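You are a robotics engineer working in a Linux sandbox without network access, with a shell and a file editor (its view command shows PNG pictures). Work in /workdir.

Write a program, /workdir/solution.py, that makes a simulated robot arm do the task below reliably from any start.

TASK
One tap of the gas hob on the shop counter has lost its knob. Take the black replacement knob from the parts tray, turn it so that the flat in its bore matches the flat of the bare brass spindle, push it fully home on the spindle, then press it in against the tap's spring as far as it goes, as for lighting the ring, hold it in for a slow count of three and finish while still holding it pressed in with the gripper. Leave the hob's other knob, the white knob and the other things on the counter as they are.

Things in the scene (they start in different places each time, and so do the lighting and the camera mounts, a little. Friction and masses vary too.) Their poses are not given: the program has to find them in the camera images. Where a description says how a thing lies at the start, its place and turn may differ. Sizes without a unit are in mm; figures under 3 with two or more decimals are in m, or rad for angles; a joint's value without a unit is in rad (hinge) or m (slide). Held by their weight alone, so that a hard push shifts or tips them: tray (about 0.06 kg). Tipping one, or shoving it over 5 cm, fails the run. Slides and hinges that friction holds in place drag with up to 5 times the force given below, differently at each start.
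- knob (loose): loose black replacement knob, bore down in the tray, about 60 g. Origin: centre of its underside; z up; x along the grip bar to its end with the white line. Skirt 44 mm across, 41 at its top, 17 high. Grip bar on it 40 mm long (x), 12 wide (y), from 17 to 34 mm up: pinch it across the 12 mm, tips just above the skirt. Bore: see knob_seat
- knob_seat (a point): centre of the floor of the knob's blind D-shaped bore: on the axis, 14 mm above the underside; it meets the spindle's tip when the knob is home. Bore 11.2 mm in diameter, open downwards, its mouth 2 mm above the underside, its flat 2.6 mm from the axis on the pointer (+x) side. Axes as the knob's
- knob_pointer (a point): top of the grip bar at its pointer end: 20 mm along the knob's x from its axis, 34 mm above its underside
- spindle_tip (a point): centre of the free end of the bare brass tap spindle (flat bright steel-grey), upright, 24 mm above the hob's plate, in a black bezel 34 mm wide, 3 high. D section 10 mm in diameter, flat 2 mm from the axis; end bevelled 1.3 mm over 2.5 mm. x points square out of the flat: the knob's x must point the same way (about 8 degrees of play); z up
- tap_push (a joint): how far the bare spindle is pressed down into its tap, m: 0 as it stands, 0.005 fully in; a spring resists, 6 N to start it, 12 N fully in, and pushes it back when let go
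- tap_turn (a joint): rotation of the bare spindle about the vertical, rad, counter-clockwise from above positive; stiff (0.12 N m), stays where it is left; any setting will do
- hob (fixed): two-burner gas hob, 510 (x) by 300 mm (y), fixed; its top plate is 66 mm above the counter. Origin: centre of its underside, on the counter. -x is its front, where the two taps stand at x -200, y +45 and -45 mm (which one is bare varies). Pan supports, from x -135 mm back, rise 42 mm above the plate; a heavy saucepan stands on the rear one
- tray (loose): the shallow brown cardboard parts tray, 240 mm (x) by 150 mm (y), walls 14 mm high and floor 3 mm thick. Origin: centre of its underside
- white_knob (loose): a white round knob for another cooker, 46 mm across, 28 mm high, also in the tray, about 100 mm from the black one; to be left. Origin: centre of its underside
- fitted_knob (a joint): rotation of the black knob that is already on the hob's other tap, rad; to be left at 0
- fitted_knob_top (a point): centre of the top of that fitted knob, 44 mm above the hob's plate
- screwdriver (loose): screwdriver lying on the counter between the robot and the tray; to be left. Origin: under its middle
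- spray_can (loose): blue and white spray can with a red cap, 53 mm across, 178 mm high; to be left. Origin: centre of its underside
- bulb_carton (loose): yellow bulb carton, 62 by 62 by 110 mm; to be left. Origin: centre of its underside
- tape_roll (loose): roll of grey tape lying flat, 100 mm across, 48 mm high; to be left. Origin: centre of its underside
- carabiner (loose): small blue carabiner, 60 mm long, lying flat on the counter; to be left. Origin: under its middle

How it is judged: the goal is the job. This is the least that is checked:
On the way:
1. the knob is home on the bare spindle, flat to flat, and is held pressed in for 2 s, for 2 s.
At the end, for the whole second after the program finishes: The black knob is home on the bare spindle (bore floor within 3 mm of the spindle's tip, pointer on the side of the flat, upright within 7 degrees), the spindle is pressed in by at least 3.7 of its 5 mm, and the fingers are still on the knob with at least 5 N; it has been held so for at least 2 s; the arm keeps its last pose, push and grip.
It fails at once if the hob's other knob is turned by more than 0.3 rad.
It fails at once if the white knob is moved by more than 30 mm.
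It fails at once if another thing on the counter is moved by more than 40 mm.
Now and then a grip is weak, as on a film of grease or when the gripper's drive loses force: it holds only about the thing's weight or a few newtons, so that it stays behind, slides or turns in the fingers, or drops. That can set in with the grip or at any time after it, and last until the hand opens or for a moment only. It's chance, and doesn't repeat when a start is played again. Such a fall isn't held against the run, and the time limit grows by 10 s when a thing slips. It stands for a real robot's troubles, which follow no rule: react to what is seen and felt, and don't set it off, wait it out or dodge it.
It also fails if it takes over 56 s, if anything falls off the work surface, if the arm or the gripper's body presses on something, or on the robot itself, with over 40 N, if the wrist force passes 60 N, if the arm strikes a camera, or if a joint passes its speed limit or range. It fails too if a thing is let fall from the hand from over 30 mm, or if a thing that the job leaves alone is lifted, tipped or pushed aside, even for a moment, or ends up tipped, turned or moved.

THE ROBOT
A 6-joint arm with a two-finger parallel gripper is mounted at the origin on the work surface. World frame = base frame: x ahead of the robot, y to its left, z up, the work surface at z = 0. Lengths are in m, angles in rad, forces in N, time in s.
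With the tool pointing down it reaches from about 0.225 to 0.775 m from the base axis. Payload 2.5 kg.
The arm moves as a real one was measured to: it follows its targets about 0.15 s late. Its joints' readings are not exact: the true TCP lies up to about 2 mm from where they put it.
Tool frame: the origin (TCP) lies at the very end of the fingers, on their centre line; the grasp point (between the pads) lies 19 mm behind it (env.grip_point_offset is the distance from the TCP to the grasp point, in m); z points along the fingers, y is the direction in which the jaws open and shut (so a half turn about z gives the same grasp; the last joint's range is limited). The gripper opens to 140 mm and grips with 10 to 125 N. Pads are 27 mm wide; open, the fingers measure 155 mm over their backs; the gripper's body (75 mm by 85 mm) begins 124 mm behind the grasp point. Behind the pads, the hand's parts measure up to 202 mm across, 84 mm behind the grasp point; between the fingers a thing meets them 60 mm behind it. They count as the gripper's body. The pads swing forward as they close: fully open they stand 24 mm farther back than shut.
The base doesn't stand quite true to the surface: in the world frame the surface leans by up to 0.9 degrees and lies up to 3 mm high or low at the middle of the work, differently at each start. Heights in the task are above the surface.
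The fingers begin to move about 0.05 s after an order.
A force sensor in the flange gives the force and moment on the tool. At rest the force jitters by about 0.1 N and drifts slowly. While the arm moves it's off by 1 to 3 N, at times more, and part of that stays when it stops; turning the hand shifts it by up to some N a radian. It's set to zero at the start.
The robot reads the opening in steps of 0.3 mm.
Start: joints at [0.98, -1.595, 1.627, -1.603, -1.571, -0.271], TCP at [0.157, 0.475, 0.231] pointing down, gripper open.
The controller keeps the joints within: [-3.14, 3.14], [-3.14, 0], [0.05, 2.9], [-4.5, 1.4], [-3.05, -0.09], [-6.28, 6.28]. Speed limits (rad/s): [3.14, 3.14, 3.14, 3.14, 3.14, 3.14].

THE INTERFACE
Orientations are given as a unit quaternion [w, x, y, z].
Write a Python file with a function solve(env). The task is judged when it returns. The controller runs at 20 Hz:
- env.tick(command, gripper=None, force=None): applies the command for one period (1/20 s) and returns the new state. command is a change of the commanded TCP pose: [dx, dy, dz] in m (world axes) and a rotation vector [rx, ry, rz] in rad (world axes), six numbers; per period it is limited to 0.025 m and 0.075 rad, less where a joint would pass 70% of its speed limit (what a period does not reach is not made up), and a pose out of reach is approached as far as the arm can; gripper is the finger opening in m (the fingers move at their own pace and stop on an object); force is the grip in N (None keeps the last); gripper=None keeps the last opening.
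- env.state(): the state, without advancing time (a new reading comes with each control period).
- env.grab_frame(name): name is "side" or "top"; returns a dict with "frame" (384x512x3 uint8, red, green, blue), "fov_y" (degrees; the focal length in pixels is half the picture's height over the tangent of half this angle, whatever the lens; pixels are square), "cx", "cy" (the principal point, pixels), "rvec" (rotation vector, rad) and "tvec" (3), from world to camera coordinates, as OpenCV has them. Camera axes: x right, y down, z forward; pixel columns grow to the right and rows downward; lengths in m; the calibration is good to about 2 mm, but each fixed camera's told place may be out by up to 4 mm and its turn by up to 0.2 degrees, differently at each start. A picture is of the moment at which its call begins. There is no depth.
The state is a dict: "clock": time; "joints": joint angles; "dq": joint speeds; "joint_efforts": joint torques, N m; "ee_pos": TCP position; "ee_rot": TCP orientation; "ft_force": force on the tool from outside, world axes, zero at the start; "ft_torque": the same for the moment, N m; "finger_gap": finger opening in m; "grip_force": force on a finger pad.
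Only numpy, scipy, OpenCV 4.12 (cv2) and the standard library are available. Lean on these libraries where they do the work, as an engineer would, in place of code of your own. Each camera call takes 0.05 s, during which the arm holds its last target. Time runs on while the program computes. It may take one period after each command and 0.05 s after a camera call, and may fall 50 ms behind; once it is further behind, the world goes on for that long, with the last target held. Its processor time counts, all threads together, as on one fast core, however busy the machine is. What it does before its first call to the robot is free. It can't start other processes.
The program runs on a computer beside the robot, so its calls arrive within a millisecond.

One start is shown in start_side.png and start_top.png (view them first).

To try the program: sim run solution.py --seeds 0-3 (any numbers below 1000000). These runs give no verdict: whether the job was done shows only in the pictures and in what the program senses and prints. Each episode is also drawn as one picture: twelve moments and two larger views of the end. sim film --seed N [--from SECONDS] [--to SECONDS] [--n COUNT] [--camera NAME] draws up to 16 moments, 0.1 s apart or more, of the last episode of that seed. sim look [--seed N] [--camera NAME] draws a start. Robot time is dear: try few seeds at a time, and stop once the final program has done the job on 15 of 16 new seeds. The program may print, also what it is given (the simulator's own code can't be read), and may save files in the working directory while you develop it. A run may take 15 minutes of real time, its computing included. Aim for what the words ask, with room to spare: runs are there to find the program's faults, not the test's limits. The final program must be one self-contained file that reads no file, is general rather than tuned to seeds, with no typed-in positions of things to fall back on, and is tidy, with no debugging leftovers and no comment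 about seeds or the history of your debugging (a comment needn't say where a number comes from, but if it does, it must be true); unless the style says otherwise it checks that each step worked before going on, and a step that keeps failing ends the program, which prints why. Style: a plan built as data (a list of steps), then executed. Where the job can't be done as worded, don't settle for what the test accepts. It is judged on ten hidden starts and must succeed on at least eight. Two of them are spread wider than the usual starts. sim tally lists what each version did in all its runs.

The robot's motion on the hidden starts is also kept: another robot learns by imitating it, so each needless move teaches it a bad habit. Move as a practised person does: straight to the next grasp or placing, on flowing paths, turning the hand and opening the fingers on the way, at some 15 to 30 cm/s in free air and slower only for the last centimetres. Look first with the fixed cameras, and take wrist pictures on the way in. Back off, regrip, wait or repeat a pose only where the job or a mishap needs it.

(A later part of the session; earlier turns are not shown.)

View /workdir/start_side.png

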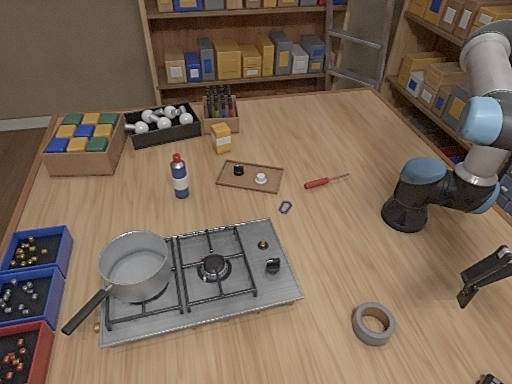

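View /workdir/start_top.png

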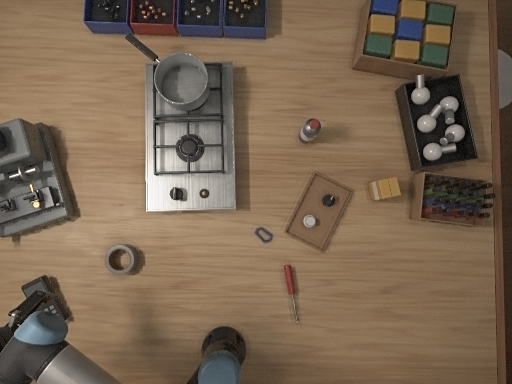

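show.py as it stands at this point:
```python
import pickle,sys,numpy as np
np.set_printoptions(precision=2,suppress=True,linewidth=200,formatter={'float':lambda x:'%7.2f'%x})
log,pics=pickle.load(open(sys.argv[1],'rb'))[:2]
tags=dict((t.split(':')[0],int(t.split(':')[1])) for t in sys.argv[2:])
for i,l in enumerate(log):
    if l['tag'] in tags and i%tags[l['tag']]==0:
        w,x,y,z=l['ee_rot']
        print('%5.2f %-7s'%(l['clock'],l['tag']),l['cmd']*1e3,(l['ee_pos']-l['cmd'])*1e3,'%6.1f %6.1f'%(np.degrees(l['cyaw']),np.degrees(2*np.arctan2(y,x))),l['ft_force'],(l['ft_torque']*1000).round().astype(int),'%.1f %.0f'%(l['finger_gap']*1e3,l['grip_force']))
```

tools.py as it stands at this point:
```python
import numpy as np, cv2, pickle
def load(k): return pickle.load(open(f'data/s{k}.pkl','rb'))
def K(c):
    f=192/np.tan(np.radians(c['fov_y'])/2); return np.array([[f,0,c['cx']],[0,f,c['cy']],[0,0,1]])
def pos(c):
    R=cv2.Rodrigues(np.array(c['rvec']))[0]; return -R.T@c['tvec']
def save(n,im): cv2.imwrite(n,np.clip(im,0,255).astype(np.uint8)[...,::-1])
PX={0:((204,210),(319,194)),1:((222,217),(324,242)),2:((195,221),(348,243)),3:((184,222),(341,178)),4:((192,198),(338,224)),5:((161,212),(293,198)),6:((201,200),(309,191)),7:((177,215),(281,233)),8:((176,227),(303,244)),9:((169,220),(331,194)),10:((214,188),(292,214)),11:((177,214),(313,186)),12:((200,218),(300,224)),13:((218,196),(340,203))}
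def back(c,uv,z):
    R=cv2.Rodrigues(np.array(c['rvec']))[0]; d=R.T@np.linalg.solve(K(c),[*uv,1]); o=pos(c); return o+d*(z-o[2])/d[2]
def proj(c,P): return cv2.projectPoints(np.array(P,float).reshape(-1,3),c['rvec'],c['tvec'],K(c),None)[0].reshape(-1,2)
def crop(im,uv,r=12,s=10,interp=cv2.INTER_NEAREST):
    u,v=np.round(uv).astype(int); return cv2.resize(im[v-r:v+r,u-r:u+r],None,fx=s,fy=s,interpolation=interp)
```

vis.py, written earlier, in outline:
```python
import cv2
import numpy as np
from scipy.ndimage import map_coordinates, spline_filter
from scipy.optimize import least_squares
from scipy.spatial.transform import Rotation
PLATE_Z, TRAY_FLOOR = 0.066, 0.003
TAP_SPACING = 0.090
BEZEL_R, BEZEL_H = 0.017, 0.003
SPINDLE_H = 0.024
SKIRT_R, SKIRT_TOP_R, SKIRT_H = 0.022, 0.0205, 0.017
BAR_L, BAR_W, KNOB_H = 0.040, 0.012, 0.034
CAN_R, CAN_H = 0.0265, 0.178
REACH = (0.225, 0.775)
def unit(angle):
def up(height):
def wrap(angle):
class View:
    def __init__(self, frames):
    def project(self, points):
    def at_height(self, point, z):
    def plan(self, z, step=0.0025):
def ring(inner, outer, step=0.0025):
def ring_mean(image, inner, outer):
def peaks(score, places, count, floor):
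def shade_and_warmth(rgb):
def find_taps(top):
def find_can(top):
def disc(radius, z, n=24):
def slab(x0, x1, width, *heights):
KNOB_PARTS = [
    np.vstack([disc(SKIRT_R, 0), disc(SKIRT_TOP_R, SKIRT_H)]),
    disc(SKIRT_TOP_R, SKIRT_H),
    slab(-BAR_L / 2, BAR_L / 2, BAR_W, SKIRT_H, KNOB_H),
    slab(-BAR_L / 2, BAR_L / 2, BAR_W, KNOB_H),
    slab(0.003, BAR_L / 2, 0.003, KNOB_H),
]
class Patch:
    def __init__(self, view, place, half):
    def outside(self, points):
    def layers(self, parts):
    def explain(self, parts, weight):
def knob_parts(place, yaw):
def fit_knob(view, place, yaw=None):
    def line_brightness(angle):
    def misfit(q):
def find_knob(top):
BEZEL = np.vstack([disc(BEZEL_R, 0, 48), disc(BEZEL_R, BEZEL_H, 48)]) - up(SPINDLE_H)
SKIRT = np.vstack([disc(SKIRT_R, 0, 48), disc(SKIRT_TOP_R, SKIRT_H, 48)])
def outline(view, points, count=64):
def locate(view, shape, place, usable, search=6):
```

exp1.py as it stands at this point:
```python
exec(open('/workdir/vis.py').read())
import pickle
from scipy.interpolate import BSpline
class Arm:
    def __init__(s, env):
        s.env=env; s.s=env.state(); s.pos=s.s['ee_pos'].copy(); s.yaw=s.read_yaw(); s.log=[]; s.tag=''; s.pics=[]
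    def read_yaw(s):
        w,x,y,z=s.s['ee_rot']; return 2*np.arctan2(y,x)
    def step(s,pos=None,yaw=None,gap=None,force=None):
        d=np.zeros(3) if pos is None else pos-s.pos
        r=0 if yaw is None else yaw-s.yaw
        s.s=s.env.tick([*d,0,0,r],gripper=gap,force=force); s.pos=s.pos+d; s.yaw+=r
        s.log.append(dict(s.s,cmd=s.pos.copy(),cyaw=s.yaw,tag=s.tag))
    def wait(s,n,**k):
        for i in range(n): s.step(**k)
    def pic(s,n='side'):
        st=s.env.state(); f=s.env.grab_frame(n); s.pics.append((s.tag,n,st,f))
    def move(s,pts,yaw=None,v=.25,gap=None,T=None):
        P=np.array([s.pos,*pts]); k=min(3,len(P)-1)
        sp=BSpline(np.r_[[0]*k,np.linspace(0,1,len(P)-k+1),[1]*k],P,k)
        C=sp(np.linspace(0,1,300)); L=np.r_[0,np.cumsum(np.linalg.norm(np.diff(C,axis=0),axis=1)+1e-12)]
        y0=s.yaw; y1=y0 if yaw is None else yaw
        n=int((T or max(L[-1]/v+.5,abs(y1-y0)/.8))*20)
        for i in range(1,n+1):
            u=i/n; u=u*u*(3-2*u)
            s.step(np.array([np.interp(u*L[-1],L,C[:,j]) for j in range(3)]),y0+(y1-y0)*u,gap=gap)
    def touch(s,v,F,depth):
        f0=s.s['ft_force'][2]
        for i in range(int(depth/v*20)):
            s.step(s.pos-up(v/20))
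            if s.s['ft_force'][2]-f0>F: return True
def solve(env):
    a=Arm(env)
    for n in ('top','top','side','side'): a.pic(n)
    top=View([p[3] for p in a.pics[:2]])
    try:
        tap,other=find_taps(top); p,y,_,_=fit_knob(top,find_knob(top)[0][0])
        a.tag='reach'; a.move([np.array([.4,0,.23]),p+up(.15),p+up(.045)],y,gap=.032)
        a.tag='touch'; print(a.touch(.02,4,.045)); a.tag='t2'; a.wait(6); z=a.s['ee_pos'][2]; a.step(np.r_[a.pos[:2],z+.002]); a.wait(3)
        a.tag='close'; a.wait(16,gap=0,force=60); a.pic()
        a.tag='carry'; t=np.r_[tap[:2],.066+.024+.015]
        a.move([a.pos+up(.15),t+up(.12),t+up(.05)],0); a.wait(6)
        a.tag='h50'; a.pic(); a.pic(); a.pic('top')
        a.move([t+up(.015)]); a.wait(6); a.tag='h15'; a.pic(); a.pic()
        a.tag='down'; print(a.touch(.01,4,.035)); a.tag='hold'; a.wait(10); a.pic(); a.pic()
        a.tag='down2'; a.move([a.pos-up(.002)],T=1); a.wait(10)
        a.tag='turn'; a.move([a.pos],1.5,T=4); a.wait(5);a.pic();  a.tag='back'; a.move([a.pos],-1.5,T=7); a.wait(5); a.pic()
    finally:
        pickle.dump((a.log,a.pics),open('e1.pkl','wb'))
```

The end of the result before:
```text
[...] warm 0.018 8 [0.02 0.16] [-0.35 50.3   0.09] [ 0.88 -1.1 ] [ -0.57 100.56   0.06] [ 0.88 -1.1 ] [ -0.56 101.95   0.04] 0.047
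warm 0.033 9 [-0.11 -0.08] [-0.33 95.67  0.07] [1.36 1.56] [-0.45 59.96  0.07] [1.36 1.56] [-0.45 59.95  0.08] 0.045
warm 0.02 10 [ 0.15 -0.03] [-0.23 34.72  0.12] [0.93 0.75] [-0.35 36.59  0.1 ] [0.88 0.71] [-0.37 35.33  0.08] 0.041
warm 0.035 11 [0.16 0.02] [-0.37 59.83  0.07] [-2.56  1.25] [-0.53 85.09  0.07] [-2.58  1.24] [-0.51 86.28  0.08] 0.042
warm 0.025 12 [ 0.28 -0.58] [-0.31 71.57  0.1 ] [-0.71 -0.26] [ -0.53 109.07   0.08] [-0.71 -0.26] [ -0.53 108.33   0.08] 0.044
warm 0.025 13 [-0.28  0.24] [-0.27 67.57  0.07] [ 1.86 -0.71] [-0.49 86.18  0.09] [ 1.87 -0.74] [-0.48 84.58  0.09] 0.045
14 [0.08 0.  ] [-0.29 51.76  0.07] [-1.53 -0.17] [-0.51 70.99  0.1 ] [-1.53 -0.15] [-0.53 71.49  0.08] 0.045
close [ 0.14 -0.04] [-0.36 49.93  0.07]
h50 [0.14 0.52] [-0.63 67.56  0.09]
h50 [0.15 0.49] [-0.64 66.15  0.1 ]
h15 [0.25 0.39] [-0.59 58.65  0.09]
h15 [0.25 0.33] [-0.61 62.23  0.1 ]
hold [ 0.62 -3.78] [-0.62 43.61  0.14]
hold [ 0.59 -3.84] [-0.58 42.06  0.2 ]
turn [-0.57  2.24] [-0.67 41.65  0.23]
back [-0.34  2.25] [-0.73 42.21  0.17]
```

```bash
cd /workdir; python3 - <<'E'
s=open('exp1.py').read()
open('lib1.py','w').write(s[:s.index('def solve')].replace("if s.s['ft_force'][2]-f0>F: return True","if s.s['ft_force'][2]-f0>F: s.step(np.r_[s.pos[:2],s.s['ee_pos'][2]+lift]); return True").replace('F,depth)','F,depth,lift=0)'))
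E
cat > exp2.py <<'E'
exec(open('/workdir/lib1.py').read())
np.set_printoptions(precision=2,suppress=True,linewidth=160)
def Rz(a): return Rotation.from_rotvec(up(a)).as_matrix()
def solve(env):
    a=Arm(env)
    for n in ('top','top','side','side'): a.pic(n)
    top=View([p[3] for p in a.pics[:2]]); side=View([p[3] for p in a.pics[2:]])
    name='e2_%d.pkl'%(abs(top.pos[0])*1e6%1e4); print(name)
    try:
        tap,other=find_taps(top); p,y,_,_=fit_knob(top,find_knob(top)[0][0]); S0=tap+up(.021)
        ut=locate(top,BEZEL,S0,lambda r,n:n[:,1]>-2)[0]; us=locate(side,BEZEL,S0,lambda r,n:n[:,1]>-.92)[0]
        obs=[]; zc=[]; H=.018
        def est():
            def f(q):
                S=S0+q[:3]/1e3; d=np.r_[q[3:5]/1e3,-H]; o=q[5:7]
                r=[top.project(S)-ut,[q[2]/3,q[3]/4,q[4]/.3],o/1.5,(side.project(S)+o-us)/.1]
                r+=[(side.project(P+Rz(yw)@d)+o-u)/.1 for P,yw,u in obs]
                r+=[[(z-H+.002-S[2])/.0003] for z in zc]
                return np.concatenate(r)
            r=least_squares(f,np.zeros(7)); q=r.x; print('est',q,r.fun[9:]); return S0+q[:3]/1e3,np.r_[q[3:5]/1e3,-H]
        def look():
            a.pic(); _,_,st,f=a.pics[-1]; r=locate(View([f]),SKIRT,st['ee_pos']-up(H),lambda r,n:n[:,1]>-.3); print(np.array(r[1:])); obs.append((st['ee_pos'],a.read_yaw(),r[0]))
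        a.tag='reach'; a.move([np.array([.4,0,.23]),p+up(.15),p+up(.035)],y,gap=.032,v=.35)
        a.tag='touch'; a.touch(.02,2.5,.045,.001); a.wait(3)
        a.tag='close'; a.wait(6,gap=0,force=60); a.pic()
        a.tag='carry'; t=S0+up(.016)
        a.move([a.pos+up(.15),t+up(.12),t+up(.04)],-1.); a.wait(5); a.tag='look'; look(); est()
        a.move([a.pos],0,T=1.1); a.wait(5); look(); est()
        a.move([a.pos],1.,T=1.1); a.wait(5); look(); S,d=est()
        a.move([S-Rz(1.6)@d+up(.006)],1.6,T=1); a.wait(3)
        a.tag='down'; a.touch(.008,3,.025); zc.append(a.s['ee_pos'][2]+.0003); S,d=est()
        z=zc[0]-.0035
        a.tag='slide'; a.move([np.r_[(S-Rz(1.6)@d)[:2],z]],T=1); a.wait(4)
        a.tag='turn'
        for i in range(200):
            yw=1.6-i*np.radians(1.8); a.step(np.r_[(S-Rz(yw)@d)[:2],z],yw)
        a.wait(5)
    finally:
        pickle.dump((a.log,a.pics),open(name,'wb'))
E
cat > plot.py <<'E'
import pickle,sys,numpy as np,cv2
def panel(log,tags,title):
    L=[l for l in log if l['tag'] in tags]; W,H=1500,400; im=np.full((H,W,3),255,np.uint8)
    i0=log.index(L[0]) if False else next(i for i,l in enumerate(log) if l is L[0])
    T0=np.mean([l['ft_torque'] for l in L[1:5]],0); F0=np.mean([l['ft_force'] for l in L[1:5]],0)
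    F=np.array([l['ft_force'] for l in L])-F0; T=np.array([l['ft_torque'] for l in L])-T0
    P=np.array([l['ee_pos'] for l in L])*1e3; yaw=np.degrees(np.unwrap([2*np.arctan2(l['ee_rot'][2],l['ee_rot'][1]) for l in L]))
    x=np.linspace(30,W-10,len(L)); Y=lambda v:H*.62-v*14
    for g in range(-10,18,2): cv2.line(im,(0,int(Y(g))),(W,int(Y(g))),(120,)*3 if g==0 else (225,)*3); cv2.putText(im,str(g),(0,int(Y(g))),0,.35,(0,0,0))
    for v,c in ((F[:,2],(0,0,0)),(-T[:,1]/.27,(0,0,255)),(T[:,0]/.27,(0,160,0)),(T[:,2]*50,(255,0,255)),(P[:,2]-P[0,2]+5,(255,100,0))):
        cv2.polylines(im,[np.c_[x,Y(v)].astype(np.int32)],False,c,1,cv2.LINE_AA)
    for i in range(len(L)):
        if i%10==0: cv2.putText(im,'%d'%yaw[i],(int(x[i])-8,H-5),0,.35,(0,0,0))
        if i and L[i]['tag']!=L[i-1]['tag']: cv2.line(im,(int(x[i]),0),(int(x[i]),H),(200,200,0)); cv2.putText(im,L[i]['tag'],(int(x[i]),28),0,.4,(0,0,0))
    cv2.putText(im,title+' %.1f-%.1fs  black Fz, red Fx, green Fy, magenta Tz*50, blue z'%(L[0]['clock'],L[-1]['clock']),(40,12),0,.45,(0,0,0)); return im
if __name__=='__main__':
    cv2.imwrite('a.png',np.vstack([panel(pickle.load(open(f,'rb'))[0],sys.argv[1].split(','),f) for f in sys.argv[2:]]))
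E
sim run exp2.py --seeds 0-3; python3 plot.py down,slide,turn e2_*.pkl
```

View /workdir/a.png

```text
seed 0: ran (25.64 s, 0.09 s of it while the program computed)
  peaks (forces smoothed over 0.04 s; joint_speed as a share of its limit): {'wrist_N': 25.4, 'joint_speed': 0.43}
  printed:
    e2_299.pkl
    [-0.58 72.03  0.08]
    est [-3.5  -2.35  3.18 -1.46  0.04  0.54  0.7 ] [ 0.08 -0.16]
    [-0.54 78.92  0.07]
    est [-4.6  -1.27  2.62 -3.3   0.09  0.11  0.37] [ 0.31 -0.22 -0.18  0.1 ]
    [-0.47 73.56  0.1 ]
    est [-5.02 -1.06  2.57 -3.8   0.05 -0.04  0.33] [ 0.1   0.15 -0.14 -0.62  0.19  0.35]
    est [-5.8  -3.13  0.22 -3.79  0.06 -0.04  0.32] [ 0.09  0.11 -0.14 -0.65  0.22  0.32 -0.15]
seed 1: ran (26.07 s, 0.12 s of it while the program computed)
  peaks (forces smoothed over 0.04 s; joint_speed as a share of its limit): {'wrist_N': 13.07, 'joint_speed': 0.42}
  printed:
    e2_463.pkl
    [-0.5  79.98  0.04]
    est [ 0.4  -2.33  1.75 -3.27  0.01 -0.7  -0.  ] [-0.03 -0.08]
    [-0.56 69.01  0.14]
    est [ 1.63 -3.55  2.32 -1.29 -0.   -0.18  0.36] [-0.13  0.03  0.04 -0.15]
    [-0.59 77.36  0.09]
    est [ 1.2  -3.44  2.35 -1.69 -0.13 -0.34  0.36] [-0.31  0.52 -0.3  -0.68  0.54  0.04]
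    est [ 0.25 -5.97 -0.75 -1.69 -0.13 -0.34  0.35] [-0.33  0.47 -0.3  -0.72  0.57  0.01 -0.2 ]
seed 2: ran (26.95 s, 0.1 s of it while the program computed)
  peaks (forces smoothed over 0.04 s; joint_speed as a share of its limit): {'wrist_N': 19.79, 'joint_speed': 0.44}
  printed:
    e2_1325.pkl
    [-0.46 79.4   0.11]
    est [-2.65 -3.5   2.55 -1.51  0.06 -1.08  2.52] [ 0.12 -0.22]
    [-0.49 83.45  0.07]
    est [-5.02 -1.21  1.54 -5.06 -0.01 -2.04  1.82] [ 0.04 -0.48  0.2   0.35]
    [-0.55 81.24  0.09]
    est [-5.15 -1.16  1.54 -5.2  -0.04 -2.09  1.81] [-0.03 -0.34  0.16  0.14  0.12  0.07]
    est [-6.18 -3.53 -1.63 -5.19 -0.03 -2.08  1.81] [-0.04 -0.39  0.16  0.11  0.14  0.04 -0.19]
seed 3: ran (27.05 s, 0.1 s of it while the program computed)
  peaks (forces smoothed over 0.04 s; joint_speed as a share of its limit): {'wrist_N': 16.27, 'joint_speed': 0.42}
  printed:
    e2_9273.pkl
    [-0.36 46.95  0.13]
    est [ 0.66  3.66 -2.05  0.97 -0.02  0.62  0.32] [-0.02  0.06]
    [-0.32 44.47  0.15]
    est [-0.23  4.67 -2.53 -0.62  0.07  0.22 -0.02] [ 0.31  0.05 -0.29  0.05]
    [-0.5  45.04  0.12]
    est [-0.29  4.49 -2.39 -0.5  -0.13  0.21  0.06] [ 0.37  0.27 -1.01  0.41  0.67 -0.58]
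    est [-1.53  1.89 -6.   -0.49 -0.12  0.21  0.06] [ 0.35  0.22 -1.01  0.37  0.69 -0.62 -0.22]
seed 0 drawn, picture: /workdir/pics/film_20_0.png
seed 1 drawn, picture: /workdir/pics/film_20_1.png
seed 2 drawn, picture: /workdir/pics/film_20_2.png
seed 3 drawn, picture: /workdir/pics/film_20_3.png
4 run
```

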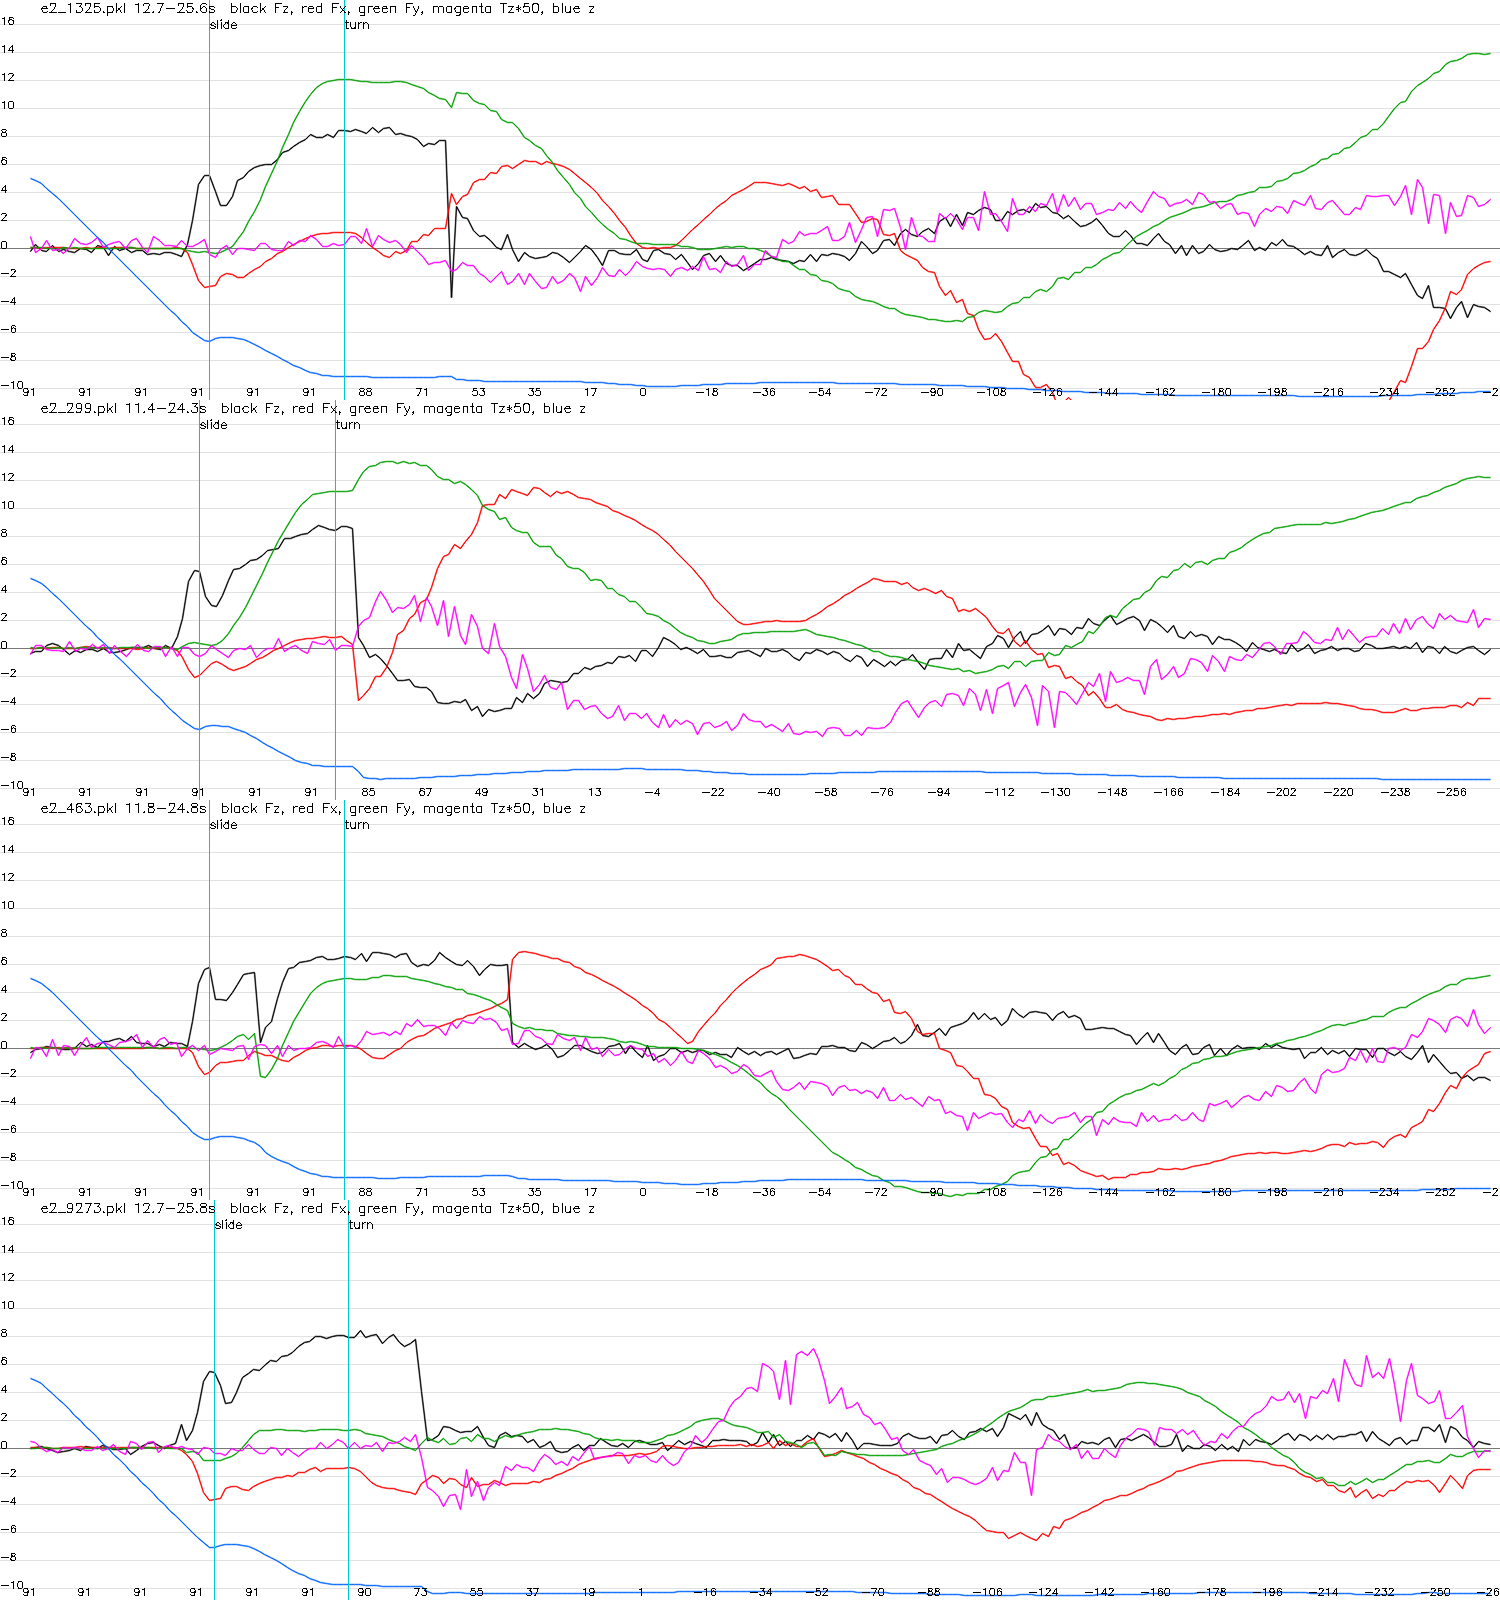

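```bash
cd /workdir; python3 - <<'E'
s=open('exp2.py').read()
i=s.index("        a.tag='down'"); j=s.index("    finally")
s=s[:i]+'''        a.tag='down'; a.wait(5); F0=np.mean([l['ft_force'] for l in a.log[-4:]],0); T0=np.mean([l['ft_torque'] for l in a.log[-4:]],0)
        S=S.copy(); z=a.pos[2]; yw=1.6; hit=0
        for i in range(300):
            fz=a.s['ft_force'][2]-F0[2]; T=a.s['ft_torque']-T0; f=np.array([-T[1],T[0],0])/.27; n=np.linalg.norm(f)
            S+=f/n*max(n-1.5,0)*3e-5
            z-=np.clip((9-fz)*4e-5,-.0004,.0004)
            hit+=fz>4 or hit>0
            if hit>40: a.tag='turn'; yw-=np.radians(1.5)
            if yw<-1.3: break
            a.step(np.r_[(S-Rz(yw)@d)[:2],z],yw); a.log[-1]['S']=S.copy()
            if i%6==0: print('%.0f'%np.degrees(a.read_yaw()),(a.s['ee_pos']+Rz(a.read_yaw())@d-S0)*1e3,f[:2],'%.1f'%fz)
        a.wait(5)
'''+s[j:]
open('exp3.py','w').write(s.replace('e2_','e3_'))
E
sim run exp3.py --seeds 0-1;  python3 plot.py down,slide,turn e3_*.pkl
```

View /workdir/a.png

```text
seed 0: ran (22.84 s, 0.09 s of it while the program computed)
  peaks (forces smoothed over 0.04 s; joint_speed as a share of its limit): {'wrist_N': 25.4, 'joint_speed': 0.43}
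  printed:
    e3_299.pkl
    [ 0.2  44.3   0.17]
    est [ 10.87  10.91 -11.11   3.24  -0.2    4.32  -6.25] [-0.44  0.75]
    [-1.02 28.38  0.28]
    est [ 10.34  10.22 -10.45   4.94  -1.18   4.19  -5.92] [-3.74 -0.39  3.32  1.09]
    [-0.16  8.46  0.14]
    est [-2.3  10.07 -6.98 -3.19 -8.28  0.11 -4.55] [ -8.72  15.79 -17.66  -5.02  26.51 -10.24]
    92 [-2.3  10.07 -0.98] [ 0.03 -0.01] 0.2
    92 [-2.3  10.06 -2.53] [0.07 0.03] -0.1
    92 [-2.3  10.07 -4.69] [-0.03  0.04] -0.1
    92 [-2.31 10.07 -6.86] [-0.03  0.03] 0.1
    92 [-2.3  10.07 -8.98] [0.02 0.04] 0.3
    92 [ -2.3   10.07 -11.08] [-0.01 -0.05] 0.3
    92 [ -2.31  10.07 -13.2 ] [-0.02  0.05] 0.1
    92 [ -2.21  10.05 -15.23] [-0.   -0.03] 0.3
    92 [ -2.11  10.05 -16.35] [-2.06  0.57] 6.7
    92 [ -2.14  10.06 -16.84] [-1.86  0.48] 7.3
    92 [ -2.17  10.06 -17.19] [-1.66  0.44] 7.5
    92 [ -2.17  10.07 -17.48] [-1.6   0.46] 8.0
    92 [ -2.18  10.08 -17.7 ] [-1.56  0.42] 8.3
    92 [ -2.18  10.08 -17.84] [-1.58  0.42] 8.5
    91 [ -2.17  10.06 -17.96] [-1.47  0.42] 8.4
    84 [ -1.6    9.79 -17.8 ] [ 3.55 -1.63] 8.1
    75 [ -0.75   9.37 -17.82] [ 7.12 -3.34] 7.7
    66 [  0.26   8.8  -18.08] [ 7.21 -4.14] 7.9
    57 [  1.29   8.06 -18.36] [ 6.82 -5.1 ] 8.8
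    48 [  2.23   7.19 -18.55] [ 6.34 -6.1 ] 7.8
    39 [  3.08   6.18 -18.83] [ 5.52 -7.02] 7.9
    30 [  3.21   6.23 -19.53] [2.23 2.11] 6.7
    21 [  3.     5.89 -21.17] [ 0.78 -0.45] -0.6
    12 [  3.01   5.89 -23.29] [ 0.88 -0.46] 0.4
    3 [  3.01   5.88 -25.41] [ 0.94 -0.66] -0.3
    -6 [  3.01   5.9  -27.57] [ 0.9  -0.74] -0.0
    -15 [  3.     5.9  -29.77] [ 0.95 -0.9 ] -0.3
    -24 [  3.     5.9  -31.95] [ 0.87 -0.97] 0.1
    -33 [  3.     5.9  -34.13] [ 0.85 -1.08] 0.2
    -42 [  3.05   5.91 -36.05] [-0.88 -1.  ] 4.4
    -51 [  2.87   6.   -35.93] [ 0.59 -0.06] 4.7
    -60 [  2.91   6.17 -36.1 ] [-1.75  2.05] 11.5
    -69 [  3.02   6.32 -36.05] [2.38 1.8 ] 7.1
seed 1: ran (22.79 s, 0.09 s of it while the program computed)
  peaks (forces smoothed over 0.04 s; joint_speed as a share of its limit): {'wrist_N': 13.07, 'joint_speed': 0.42}
  printed:
    e3_463.pkl
    [-0.51 78.89  0.07]
    est [ 0.4  -2.37  1.77 -3.34  0.01 -0.69  0.01] [-0.03 -0.08]
    [-0.61 67.54  0.11]
    est [ 1.8  -3.78  2.44 -1.06 -0.02 -0.11  0.43] [-0.19  0.03  0.09 -0.16]
    [-0.65 74.35  0.1 ]
    est [ 1.18 -3.58  2.46 -1.67 -0.18 -0.33  0.42] [-0.46  0.71 -0.31 -0.99  0.69  0.15]
    92 [ 1.14 -3.58  8.42] [-0.02  0.02] 0.0
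    92 [ 1.15 -3.57  6.9 ] [-0.   -0.02] 0.4
    92 [ 1.14 -3.57  4.81] [-0.03  0.06] 0.5
    92 [ 1.15 -3.58  2.82] [0.03 0.04] 0.3
    92 [ 1.14 -3.57  0.76] [-0.03  0.01] 0.6
    92 [ 1.15 -3.58 -1.3 ] [0.   0.03] 0.3
    92 [ 1.31 -3.6  -3.1 ] [-1.08  0.07] 4.3
    92 [ 1.38 -3.66 -4.09] [-1.78 -0.44] 6.6
    92 [ 1.37 -3.67 -4.64] [-1.79 -0.48] 7.2
    92 [ 1.35 -3.7  -5.04] [-1.76 -0.42] 7.6
    92 [ 1.32 -3.7  -5.35] [-1.7 -0.4] 7.8
    92 [ 1.31 -3.71 -5.58] [-1.62 -0.42] 8.1
    92 [ 1.29 -3.72 -5.77] [-1.61 -0.41] 8.3
    90 [ 1.34 -3.75 -5.91] [-1.24 -0.48] 8.2
    82 [ 0.85 -4.58 -6.62] [-0.52 -7.55] 1.2
    73 [ 0.98 -4.98 -7.46] [-0.91 -3.23] 5.9
    64 [ 1.15 -5.2  -8.08] [ 0.73 -1.98] 6.5
    55 [ 1.28 -5.37 -8.64] [ 1.61 -2.47] 6.6
    46 [ 1.43 -5.6  -9.22] [ 1.51 -2.68] 5.7
    37 [ 1.5  -5.8  -9.81] [ 0.83 -2.47] 6.8
    28 [  1.51  -5.98 -10.32] [ 0.43 -2.48] 6.9
    19 [  1.44  -6.14 -10.96] [ 0.41 -2.47] 6.2
    10 [  1.34  -6.28 -12.15] [ 0.95 -2.18] 2.9
    1 [  1.14  -6.19 -13.94] [ 0.21 -0.65] 0.8
    -8 [  1.29  -6.31 -15.26] [-2.11 -1.41] 6.4
    -17 [  1.27  -6.42 -15.86] [-1.66 -1.4 ] 7.0
    -26 [  1.23  -6.49 -16.25] [-1.5  -1.29] 7.6
    -35 [  1.23  -6.61 -16.52] [-1.25 -1.7 ] 8.0
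    -44 [  1.21  -6.88 -16.74] [-0.94 -2.91] 8.0
    -53 [  1.12  -7.13 -16.92] [-1.18 -3.  ] 8.5
    -62 [  0.97  -7.36 -17.04] [-1.48 -2.58] 8.3
seed 0 drawn, picture: /workdir/pics/film_22_0.png
seed 1 drawn, picture: /workdir/pics/film_22_1.png
2 run
```

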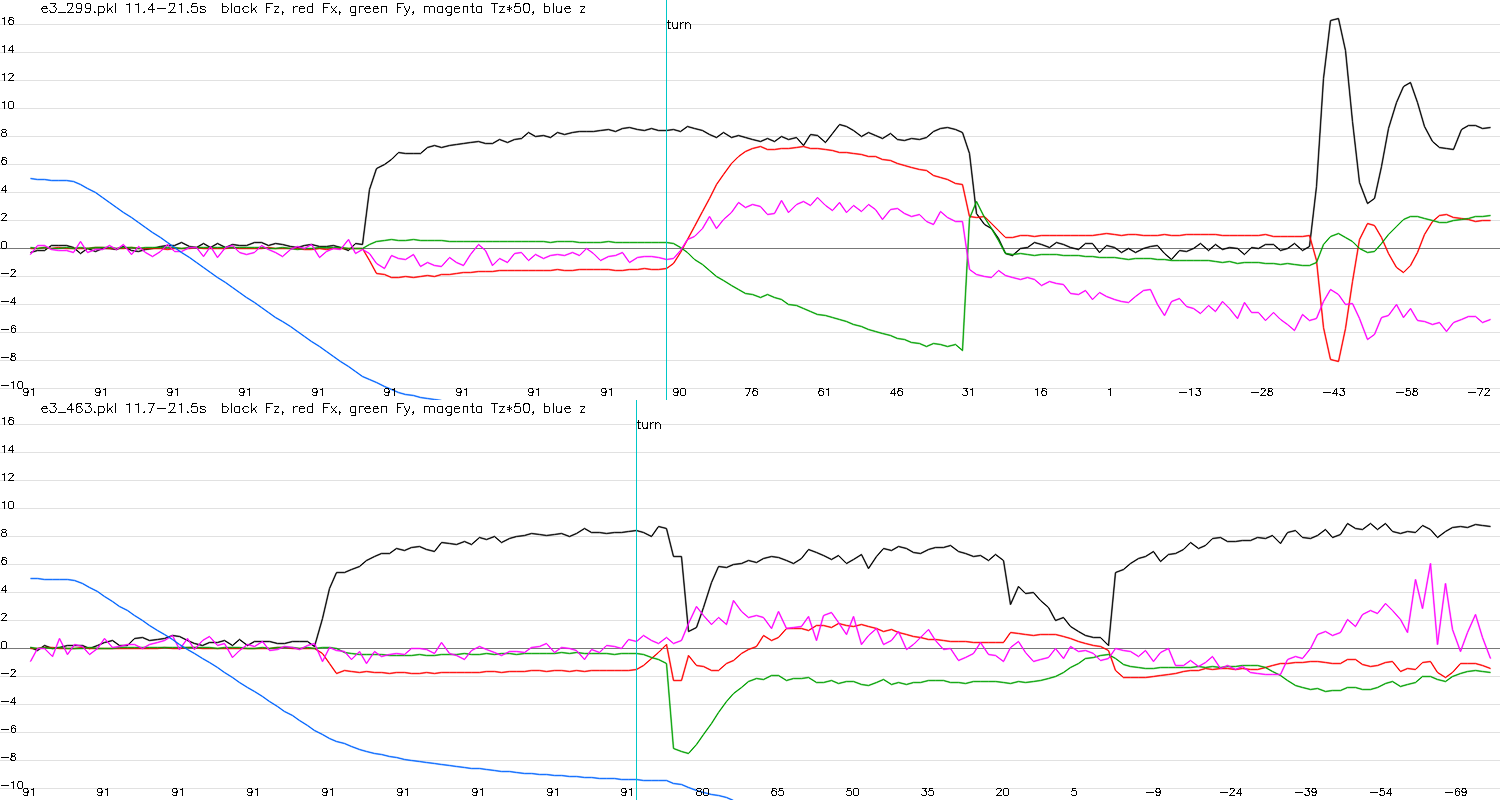

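```bash
cd /workdir; python3 show.py e3_299.pkl close:1 carry:2 | cut -c1-175; python3 - <<'E'
s=open('exp2.py').read()
i=s.index("        a.move([S-Rz(1.6)@d+up(.006)]"); j=s.index("    finally")
s=s[:i]+'''        S=S0+np.array([1.2,-6.2,0])/1e3; yw=-.2
        a.move([S-Rz(yw)@d+up(.002)],yw,T=1.3); a.wait(8)
        a.tag='down'; F0=np.mean([l['ft_force'] for l in a.log[-4:]],0); T0=np.mean([l['ft_torque'] for l in a.log[-4:]],0)
        def rd():
            T=a.s['ft_torque']-T0; return np.array([-T[1]/.27,T[0]/.27,a.s['ft_force'][2]-F0[2]])
        def pr(t):
            y=a.read_yaw(); k=(a.s['ee_pos']+Rz(y)@d-S)*1e3; print(t,'%.0f'%np.degrees(y),'pos',np.r_[(Rz(-y)@k)[:2],-2.9-k[2]],'F',Rz(-y)@rd(),'Tz %.2f'%(a.s['ft_torque'][2]-T0[2]))
        def go(off,depth,y,n):
            p0=a.pos+Rz(a.yaw)@d; y0=a.yaw; p1=S+Rz(y)@np.r_[off,0]/1e3-up(.0029+depth/1e3)
            for i in range(1,n+1):
                yy=y0+(y-y0)*i/n; a.step(p0+(p1-p0)*i/n-Rz(yy)@d,yy)
            a.wait(5); pr('go')
        def probe(depth,y):
            for off in ((1,0),(2,0),(-1,0),(-2,0),(0,1),(0,2),(0,-1),(0,-2),(0,0)): go(off,depth,y,2)
        go((0,0),10,yw,15); probe(10,yw)
        go((0,0),-2,yw,15); go((1.5,0),-2,yw+1.57,22)
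        for dep in (0,1,2,3,4): go((1.5,0),dep,yw+1.57,2)
        for off in (2.5,3.5,1.5,.5,1.5): go((off,0),4,yw+1.57,2)
        for dep in (5,6,7,8,9,10,11,12,13):
            go((1.5,0),dep,yw+1.57,2)
            if rd()[2]>25: break
        for y in (1.3,1.0,.8,.6,.4,.2,0,-.2,-.4): go((1.5*(y>.3),0),dep,yw+y,5)
'''+s[j:]
open('exp4.py','w').write(s.replace('e2_','e4_'))
E
sim run exp4.py --seeds 1; sim film --seed 0 --from 5 --to 9 --n 12
```

```text
 4.64 close   [ 388.29 -327.13   20.85] [   0.03   -0.04   -0.26]  -23.6  -23.6 [   5.04   -8.45    0.11] [-283 -143  -91] 32.1 0
 4.69 close   [ 388.29 -327.13   20.85] [   0.02   -0.02   -0.14]  -23.6  -23.6 [   4.84   -8.02    0.58] [-137 -199  -92] 22.2 0
 4.74 close   [ 388.29 -327.13   20.85] [   0.07   -0.13    0.02]  -23.6  -23.6 [   3.60   -7.22   11.86] [418 160 -42] 10.1 32
 4.79 close   [ 388.29 -327.13   20.85] [   0.15   -0.20    0.26]  -23.6  -23.6 [   4.61   -7.96    3.88] [-96 -31 -78] 8.8 60
 4.84 close   [ 388.29 -327.13   20.85] [   0.15   -0.20    0.27]  -23.6  -23.6 [   4.78   -7.82    3.85] [-144  -85  -84] 8.8 60
 4.89 close   [ 388.29 -327.13   20.85] [   0.14   -0.20    0.26]  -23.6  -23.6 [   4.89   -8.04    3.40] [-159  -88  -87] 8.8 60
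 4.99 carry   [ 388.29 -327.12   21.52] [   0.11   -0.14   -0.46]  -23.7  -23.6 [   5.38   -8.62   -0.41] [-331 -214  -94] 10.7 26
 5.09 carry   [ 388.34 -326.95   26.66] [  -0.11   -0.06   -5.03]  -24.1  -23.7 [   4.92   -8.38   -1.21] [-317 -154  -92] 11.8 4
 5.19 carry   [ 388.60 -325.89   36.40] [  -0.37   -0.89  -10.89]  -24.8  -24.0 [   4.61   -9.34   -1.20] [-350 -140  -90] 11.8 3
 5.29 carry   [ 389.40 -322.70   49.99] [  -0.94   -3.22  -16.37]  -25.9  -24.6 [   5.15   -9.02   -1.49] [-376 -128  -91] 11.8 3
 5.39 carry   [ 391.05 -316.08   66.28] [  -1.86   -7.27  -20.59]  -27.3  -25.6 [   4.69   -8.66   -1.45] [-356 -152  -92] 0.5 0
 5.49 carry   [ 393.78 -305.17   83.84] [  -3.09  -12.66  -23.08]  -28.9  -26.8 [   4.70   -9.91   -0.22] [-395 -128  -93] 0.0 0
 5.59 carry   [ 397.60 -289.88  101.34] [  -4.43  -18.55  -23.74]  -30.7  -28.4 [   3.69   -9.18   -0.08] [-398 -112  -99] 0.0 0
 5.69 carry   [ 402.39 -270.68  117.85] [  -5.68  -24.10  -22.94]  -32.7  -30.1 [   4.77   -9.75    0.48] [-400 -115  -94] 0.0 0
 5.79 carry   [ 407.98 -248.30  132.84] [  -6.72  -28.82  -21.19]  -34.8  -32.0 [   4.85  -10.82    0.30] [-407 -121  -96] 0.0 0
 5.89 carry   [ 414.17 -223.53  146.02] [  -7.53  -32.51  -18.92]  -37.0  -34.1 [   4.38  -11.11    0.51] [-389 -130 -105] 0.0 0
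 5.99 carry   [ 420.77 -197.11  157.27] [  -8.11  -35.18  -16.39]  -39.3  -36.3 [   5.20   -9.49    0.15] [-376 -128 -106] 0.0 0
 6.09 carry   [ 427.61 -169.71  166.53] [  -8.47  -36.90  -13.71]  -41.6  -38.5 [   4.72  -10.02   -0.24] [-379 -130 -105] 0.0 0
 6.19 carry   [ 434.54 -141.98  173.74] [  -8.64  -37.72  -10.97]  -43.9  -40.8 [   3.88  -11.33    0.27] [-381 -126 -104] 0.0 0
 6.29 carry   [ 441.39 -114.55  178.87] [  -8.63  -37.68   -8.14]  -46.1  -43.0 [   3.13  -11.49    0.72] [-349 -137  -97] 0.0 0
 6.39 carry   [ 448.02  -88.02  181.85] [  -8.43  -36.82   -5.25]  -48.2  -45.3 [   3.76  -11.15   -0.22] [-361 -125 -115] 0.0 0
 6.49 carry   [ 454.26  -63.01  182.60] [  -8.06  -35.11   -2.25]  -50.2  -47.4 [   2.84  -10.84   -0.70] [-355 -116 -110] 0.0 0
 6.59 carry   [ 459.96  -40.20  180.98] [  -7.47  -32.50    0.92]  -52.0  -49.4 [   3.26  -11.40   -0.39] [-343 -122 -124] 0.0 0
 6.69 carry   [ 464.91  -20.38  176.79] [  -6.63  -28.87    4.31]  -53.6  -51.3 [   4.90  -10.90    0.60] [-319 -121 -114] 0.0 0
 6.79 carry   [ 468.84   -4.66  169.85] [  -5.47  -23.85    7.98]  -55.0  -53.0 [   3.20  -11.23    0.12] [-312 -113 -123] 0.0 0
 6.89 carry   [ 471.36    5.42  160.61] [  -3.90  -16.92   11.21]  -56.1  -54.4 [   3.23  -11.21    1.45] [-277 -123 -118] 0.0 0
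 6.99 carry   [ 472.34    9.37  151.76] [  -2.00   -8.96   11.92]  -56.8  -55.6 [   3.56  -10.90    0.21] [-277 -116 -116] 0.0 0
 7.09 carry   [ 472.50    9.99  146.67] [  -0.76   -3.22    8.52]  -57.2  -56.5 [   2.65  -10.59    0.08] [-317 -122 -120] 0.0 0
 7.19 carry   [ 472.50   10.00  146.00] [  -0.33   -0.84    3.24]  -57.3  -57.0 [   3.21  -11.05   -0.14] [-365 -105 -111] 0.0 0
 7.29 carry   [ 472.50   10.00  146.00] [  -0.14   -0.19    0.84]  -57.3  -57.2 [   2.86  -11.45   -0.35] [-406  -95 -121] 0.0 0
 7.39 carry   [ 472.50   10.00  146.00] [  -0.05   -0.04    0.20]  -57.3  -57.3 [   2.99  -11.76    0.20] [-406  -97 -124] 0.0 0
seed 1: ran (31.2 s, 0.1 s of it while the program computed)
  peaks (forces smoothed over 0.04 s; joint_speed as a share of its limit): {'wrist_N': 15.97, 'joint_speed': 0.45}
  printed:
    e4_463.pkl
    [-0.52 80.3   0.06]
    est [ 0.38 -2.36  1.77 -3.31  0.01 -0.7   0.01] [-0.02 -0.08]
    [-0.65 68.44  0.1 ]
    est [ 2.04 -3.92  2.48 -0.82  0.06 -0.02  0.46] [ 0.06  0.12 -0.17 -0.25]
    [-0.57 75.64  0.1 ]
    est [ 1.18 -3.53  2.42 -1.77 -0.05 -0.34  0.4 ] [-0.35  0.98 -0.33 -1.69  0.61  0.58]
    go -11 pos [-0.06 -0.02  9.93] F [-0.12 -0.17  0.29] Tz 0.00
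    go -11 pos [ 0.43 -0.12 10.26] F [-5.15 -1.47  1.36] Tz 0.01
    go -11 pos [ 0.83 -0.17 10.51] F [-11.36  -2.54   2.25] Tz 0.02
    go -11 pos [-0.89  0.   10.03] F [-0.1  -0.01 -0.14] Tz 0.01
    go -11 pos [-1.39 -0.03  9.79] F [ 5.99  0.24 -1.26] Tz -0.03
    go -11 pos [-0.26  0.53 10.13] F [-2.   -4.25  0.36] Tz 0.01
    go -11 pos [-0.2   0.92 10.15] F [ -3.1  -10.16   1.22] Tz 0.02
    go -11 pos [-0.03 -0.87 10.04] F [-0.12  0.06 -0.64] Tz 0.00
    go -11 pos [-0.19 -1.44 10.08] F [-1.14  4.99 -0.52] Tz -0.02
    go -11 pos [-0.04 -0.1  10.04] F [-0.05  0.03 -0.43] Tz -0.01
    go -11 pos [ 0.01  0.   -1.88] F [-0.03  0.04 -0.65] Tz 0.00
    go 78 pos [ 1.49  0.06 -1.96] F [ 0.02 -0.11 -0.31] Tz 0.03
    go 78 pos [ 1.49  0.05 -0.05] F [-0.01 -0.05 -0.26] Tz 0.02
    go 78 pos [1.37 0.01 0.95] F [-1.32  0.33  0.92] Tz 0.02
    go 78 pos [ 1.28 -0.12  1.69] F [-2.51  2.09  5.44] Tz 0.02
    go 78 pos [ 1.27 -0.14  2.62] F [-2.68  2.6   6.23] Tz 0.03
    go 78 pos [ 1.27 -0.16  3.56] F [-2.89  3.12  7.22] Tz 0.03
    go 78 pos [ 1.69 -0.18  3.64] F [-8.07  3.4   7.61] Tz 0.02
    go 78 pos [ 2.13 -0.19  3.68] F [-13.4    3.68   7.78] Tz 0.03
    go 78 pos [ 1.27 -0.18  3.6 ] F [-3.48  3.06  7.75] Tz 0.03
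    go 79 pos [ 0.79 -0.17  3.57] F [1.82 2.63 7.56] Tz 0.02
    go 78 pos [ 1.23 -0.17  3.6 ] F [-2.93  3.06  7.45] Tz 0.03
    go 78 pos [ 1.24 -0.18  4.51] F [-3.17  3.58  8.78] Tz 0.03
    go 78 pos [ 1.25 -0.2   5.45] F [-3.23  4.14  9.99] Tz 0.01
    go 78 pos [ 1.25 -0.21  6.4 ] F [-3.4   4.72 10.87] Tz 0.02
    go 78 pos [ 1.24 -0.27  7.26] F [-3.68  5.93 13.45] Tz 0.01
    go 78 pos [1.13 0.34 9.04] F [-3.97  4.58  2.99] Tz 0.03
    go 78 pos [ 1.12  0.34 10.03] F [-4.07  4.98  3.95] Tz 0.05
    go 78 pos [ 1.11  0.35 11.02] F [-4.17  5.21  3.63] Tz 0.05
    go 78 pos [ 1.12  0.32 11.9 ] F [-4.39  6.48  5.97] Tz 0.05
    go 78 pos [ 1.11  0.31 12.84] F [-4.51  7.16  7.58] Tz 0.05
    go 63 pos [ 0.94  0.11 12.87] F [-7.2   5.08  6.94] Tz -0.01
    go 46 pos [ 0.84  0.02 12.93] F [-9.18  2.41  6.62] Tz -0.07
    go 35 pos [ 0.78 -0.2  12.93] F [-10.56   0.65   7.35] Tz -0.03
    go 23 pos [ 0.72 -0.19 13.  ] F [-11.63  -0.06   7.02] Tz 0.02
    go 12 pos [ 0.67 -0.27 13.06] F [-12.39  -1.81   6.9 ] Tz 0.06
    go 0 pos [ 0.14 -0.24 12.65] F [-3.31 -1.93  6.38] Tz 0.03
    go -11 pos [ 0.17 -0.18 12.64] F [-2.76 -2.17  6.3 ] Tz 0.02
    go -23 pos [ 0.19 -0.12 12.64] F [-2.33 -2.5   6.3 ] Tz 0.00
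    go -34 pos [ 0.25 -0.11 12.63] F [-1.43 -3.22  6.19] Tz -0.01
seed 1 drawn, picture: /workdir/pics/film_23_1.png
1 run
picture: /workdir/pics/part_0_0.png
```

View /workdir/pics/part_0_0.png

```bash
cd /workdir; python3 show.py e2_299.pkl touch:1 close:1 | tail -16 | cut -c1-175; cat > t4.py <<'E'
from tools import *
from vis import *
np.set_printoptions(precision=3,suppress=True,linewidth=160)
for k in range(15):
    top=View(load(k)['top'][:2])
    rgb, places = top.plan(PLATE_Z + BEZEL_H)
    shade, warmth = shade_and_warmth(rgb)
    steel = ring_mean(np.abs(warmth), 0.030, 0.036) < 0.09
    rim = cv2.dilate(shade, ring(0.011, 0.014))
    bezel = (cv2.erode(shade, ring(0.021, 0.024)) - rim) * steel
    disc = (cv2.erode(shade, ring(0.033, 0.036)) - ring_mean(shade, 0, 0.019)) * steel
    brass = ring_mean(shade, 0, 0.006) - ring_mean(shade, 0.011, 0.014)
    print(k,[(*places[i][:2].round(3).tolist(),round(float(bezel[i]),2),round(float(brass[i]),2)) for i in peaks(bezel,places,3,0)],[(*top.at_height(places[i],.083)[:2].round(3).tolist(),round(float(disc[i]),2)) for i in peaks(disc,places,3,0)])
E
python3 t4.py
```

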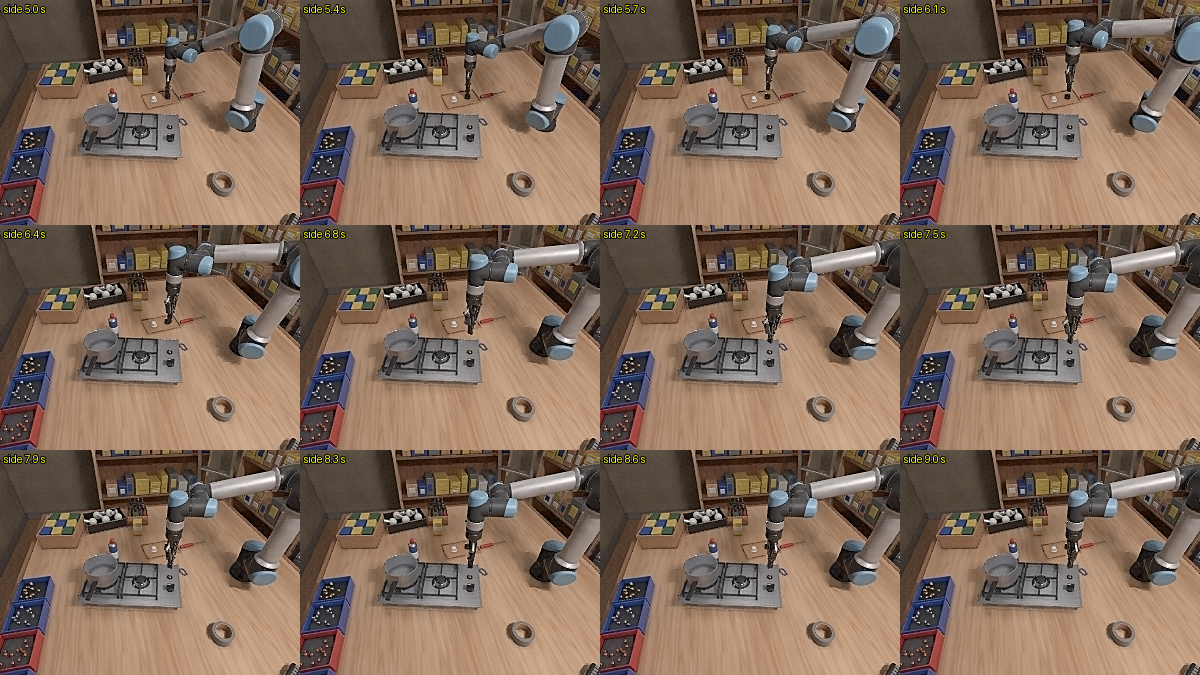

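```text
 4.14 touch   [ 388.29 -327.13   22.00] [   0.00   -0.01    2.73]  -23.6  -23.6 [   4.95   -8.53    0.14] [-273 -160  -93] 32.1 0
 4.19 touch   [ 388.29 -327.13   21.00] [  -0.00   -0.00    2.73]  -23.6  -23.6 [   4.96   -8.29    0.20] [-270 -154  -88] 32.1 0
 4.24 touch   [ 388.29 -327.13   20.00] [  -0.00   -0.00    2.73]  -23.6  -23.6 [   5.20   -8.42    0.66] [-283 -175  -98] 32.1 0
 4.29 touch   [ 388.29 -327.13   19.00] [  -0.00   -0.00    2.73]  -23.6  -23.6 [   5.02   -8.17    0.05] [-274 -162  -94] 32.1 0
 4.34 touch   [ 388.29 -327.13   18.00] [  -0.00   -0.00    2.73]  -23.6  -23.6 [   4.77   -8.35   -0.20] [-288 -152  -95] 32.1 0
 4.39 touch   [ 388.29 -327.13   17.00] [   0.04   -0.09    2.85]  -23.6  -23.6 [   1.11   -4.22   17.41] [1192 1161 -108] 32.1 9
 4.44 touch   [ 388.29 -327.13   20.85] [   0.22   -0.41   -1.23]  -23.6  -23.6 [  -0.82   -0.79   29.87] [2295 1985 -107] 32.1 15
 4.49 touch   [ 388.29 -327.13   20.85] [   0.28   -0.43   -0.96]  -23.6  -23.6 [   2.26   -4.52   13.73] [1012  818  -77] 32.1 7
 4.54 touch   [ 388.29 -327.13   20.85] [   0.21   -0.27   -0.63]  -23.6  -23.6 [   4.98   -8.31    1.65] [-272 -173  -84] 32.1 1
 4.59 touch   [ 388.29 -327.13   20.85] [   0.09   -0.12   -0.43]  -23.6  -23.6 [   5.15   -8.21   -0.08] [-282 -154  -99] 32.1 0
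 4.64 close   [ 388.29 -327.13   20.85] [   0.03   -0.04   -0.26]  -23.6  -23.6 [   5.04   -8.45    0.11] [-283 -143  -91] 32.1 0
 4.69 close   [ 388.29 -327.13   20.85] [   0.02   -0.02   -0.14]  -23.6  -23.6 [   4.84   -8.02    0.58] [-137 -199  -92] 22.2 0
 4.74 close   [ 388.29 -327.13   20.85] [   0.07   -0.13    0.02]  -23.6  -23.6 [   3.60   -7.22   11.86] [418 160 -42] 10.1 32
 4.79 close   [ 388.29 -327.13   20.85] [   0.15   -0.20    0.26]  -23.6  -23.6 [   4.61   -7.96    3.88] [-96 -31 -78] 8.8 60
 4.84 close   [ 388.29 -327.13   20.85] [   0.15   -0.20    0.27]  -23.6  -23.6 [   4.78   -7.82    3.85] [-144  -85  -84] 8.8 60
 4.89 close   [ 388.29 -327.13   20.85] [   0.14   -0.20    0.26]  -23.6  -23.6 [   4.89   -8.04    3.40] [-159  -88  -87] 8.8 60
0 [(0.498, 0.087, 0.61, 0.48)] [(0.512, 0.174, 0.6), (0.497, 0.085, 0.48)]
1 [(0.473, 0.01, 0.8, 0.81)] [(0.497, 0.088, 0.64), (0.472, 0.009, 0.56)]
2 [(0.458, 0.105, 0.53, 0.7)] [(0.472, 0.184, 0.73), (0.457, 0.1, 0.52)]
3 [(0.428, 0.162, 0.55, 0.53)] [(0.42, 0.246, 0.69), (0.428, 0.159, 0.49), (0.176, 0.594, 0.03)]
4 [(0.533, 0.137, 0.54, 0.61)] [(0.549, 0.224, 0.62), (0.531, 0.135, 0.49)]
5 [(0.483, 0.217, 0.57, 0.52)] [(0.477, 0.117, 0.64), (0.479, 0.211, 0.5), (0.499, 0.616, 0.24)]
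6 [(0.518, 0.105, 0.42, 0.71)] [(0.524, 0.189, 0.55), (0.514, 0.102, 0.51), (0.178, 0.604, 0.02)]
7 [(0.48, 0.165, 0.59, 0.46)] [(0.473, 0.078, 0.53), (0.48, 0.162, 0.51)]
8 [(0.43, 0.155, 0.71, 0.79)] [(0.443, 0.071, 0.58), (0.43, 0.152, 0.57)]
9 [(0.478, 0.2, 0.83, 0.6)] [(0.494, 0.103, 0.82), (0.477, 0.197, 0.62), (0.504, 0.612, 0.05)]
10 [(0.543, 0.04, 0.51, 0.57)] [(0.542, 0.038, 0.42), (0.561, 0.127, 0.42)]
11 [(0.478, 0.187, 0.8, 0.76)] [(0.494, 0.278, 0.63), (0.477, 0.184, 0.56)]
12 [(0.465, 0.085, 0.59, 0.7)] [(0.482, 0.177, 0.6), (0.465, 0.081, 0.58)]
13 [(0.538, 0.042, 0.55, 0.53)] [(0.547, 0.122, 0.72), (0.537, 0.041, 0.52)]
14 [(0.498, 0.107, 0.65, 0.75)] [(0.494, 0.105, 0.52), (0.47, 0.199, 0.5)]
```

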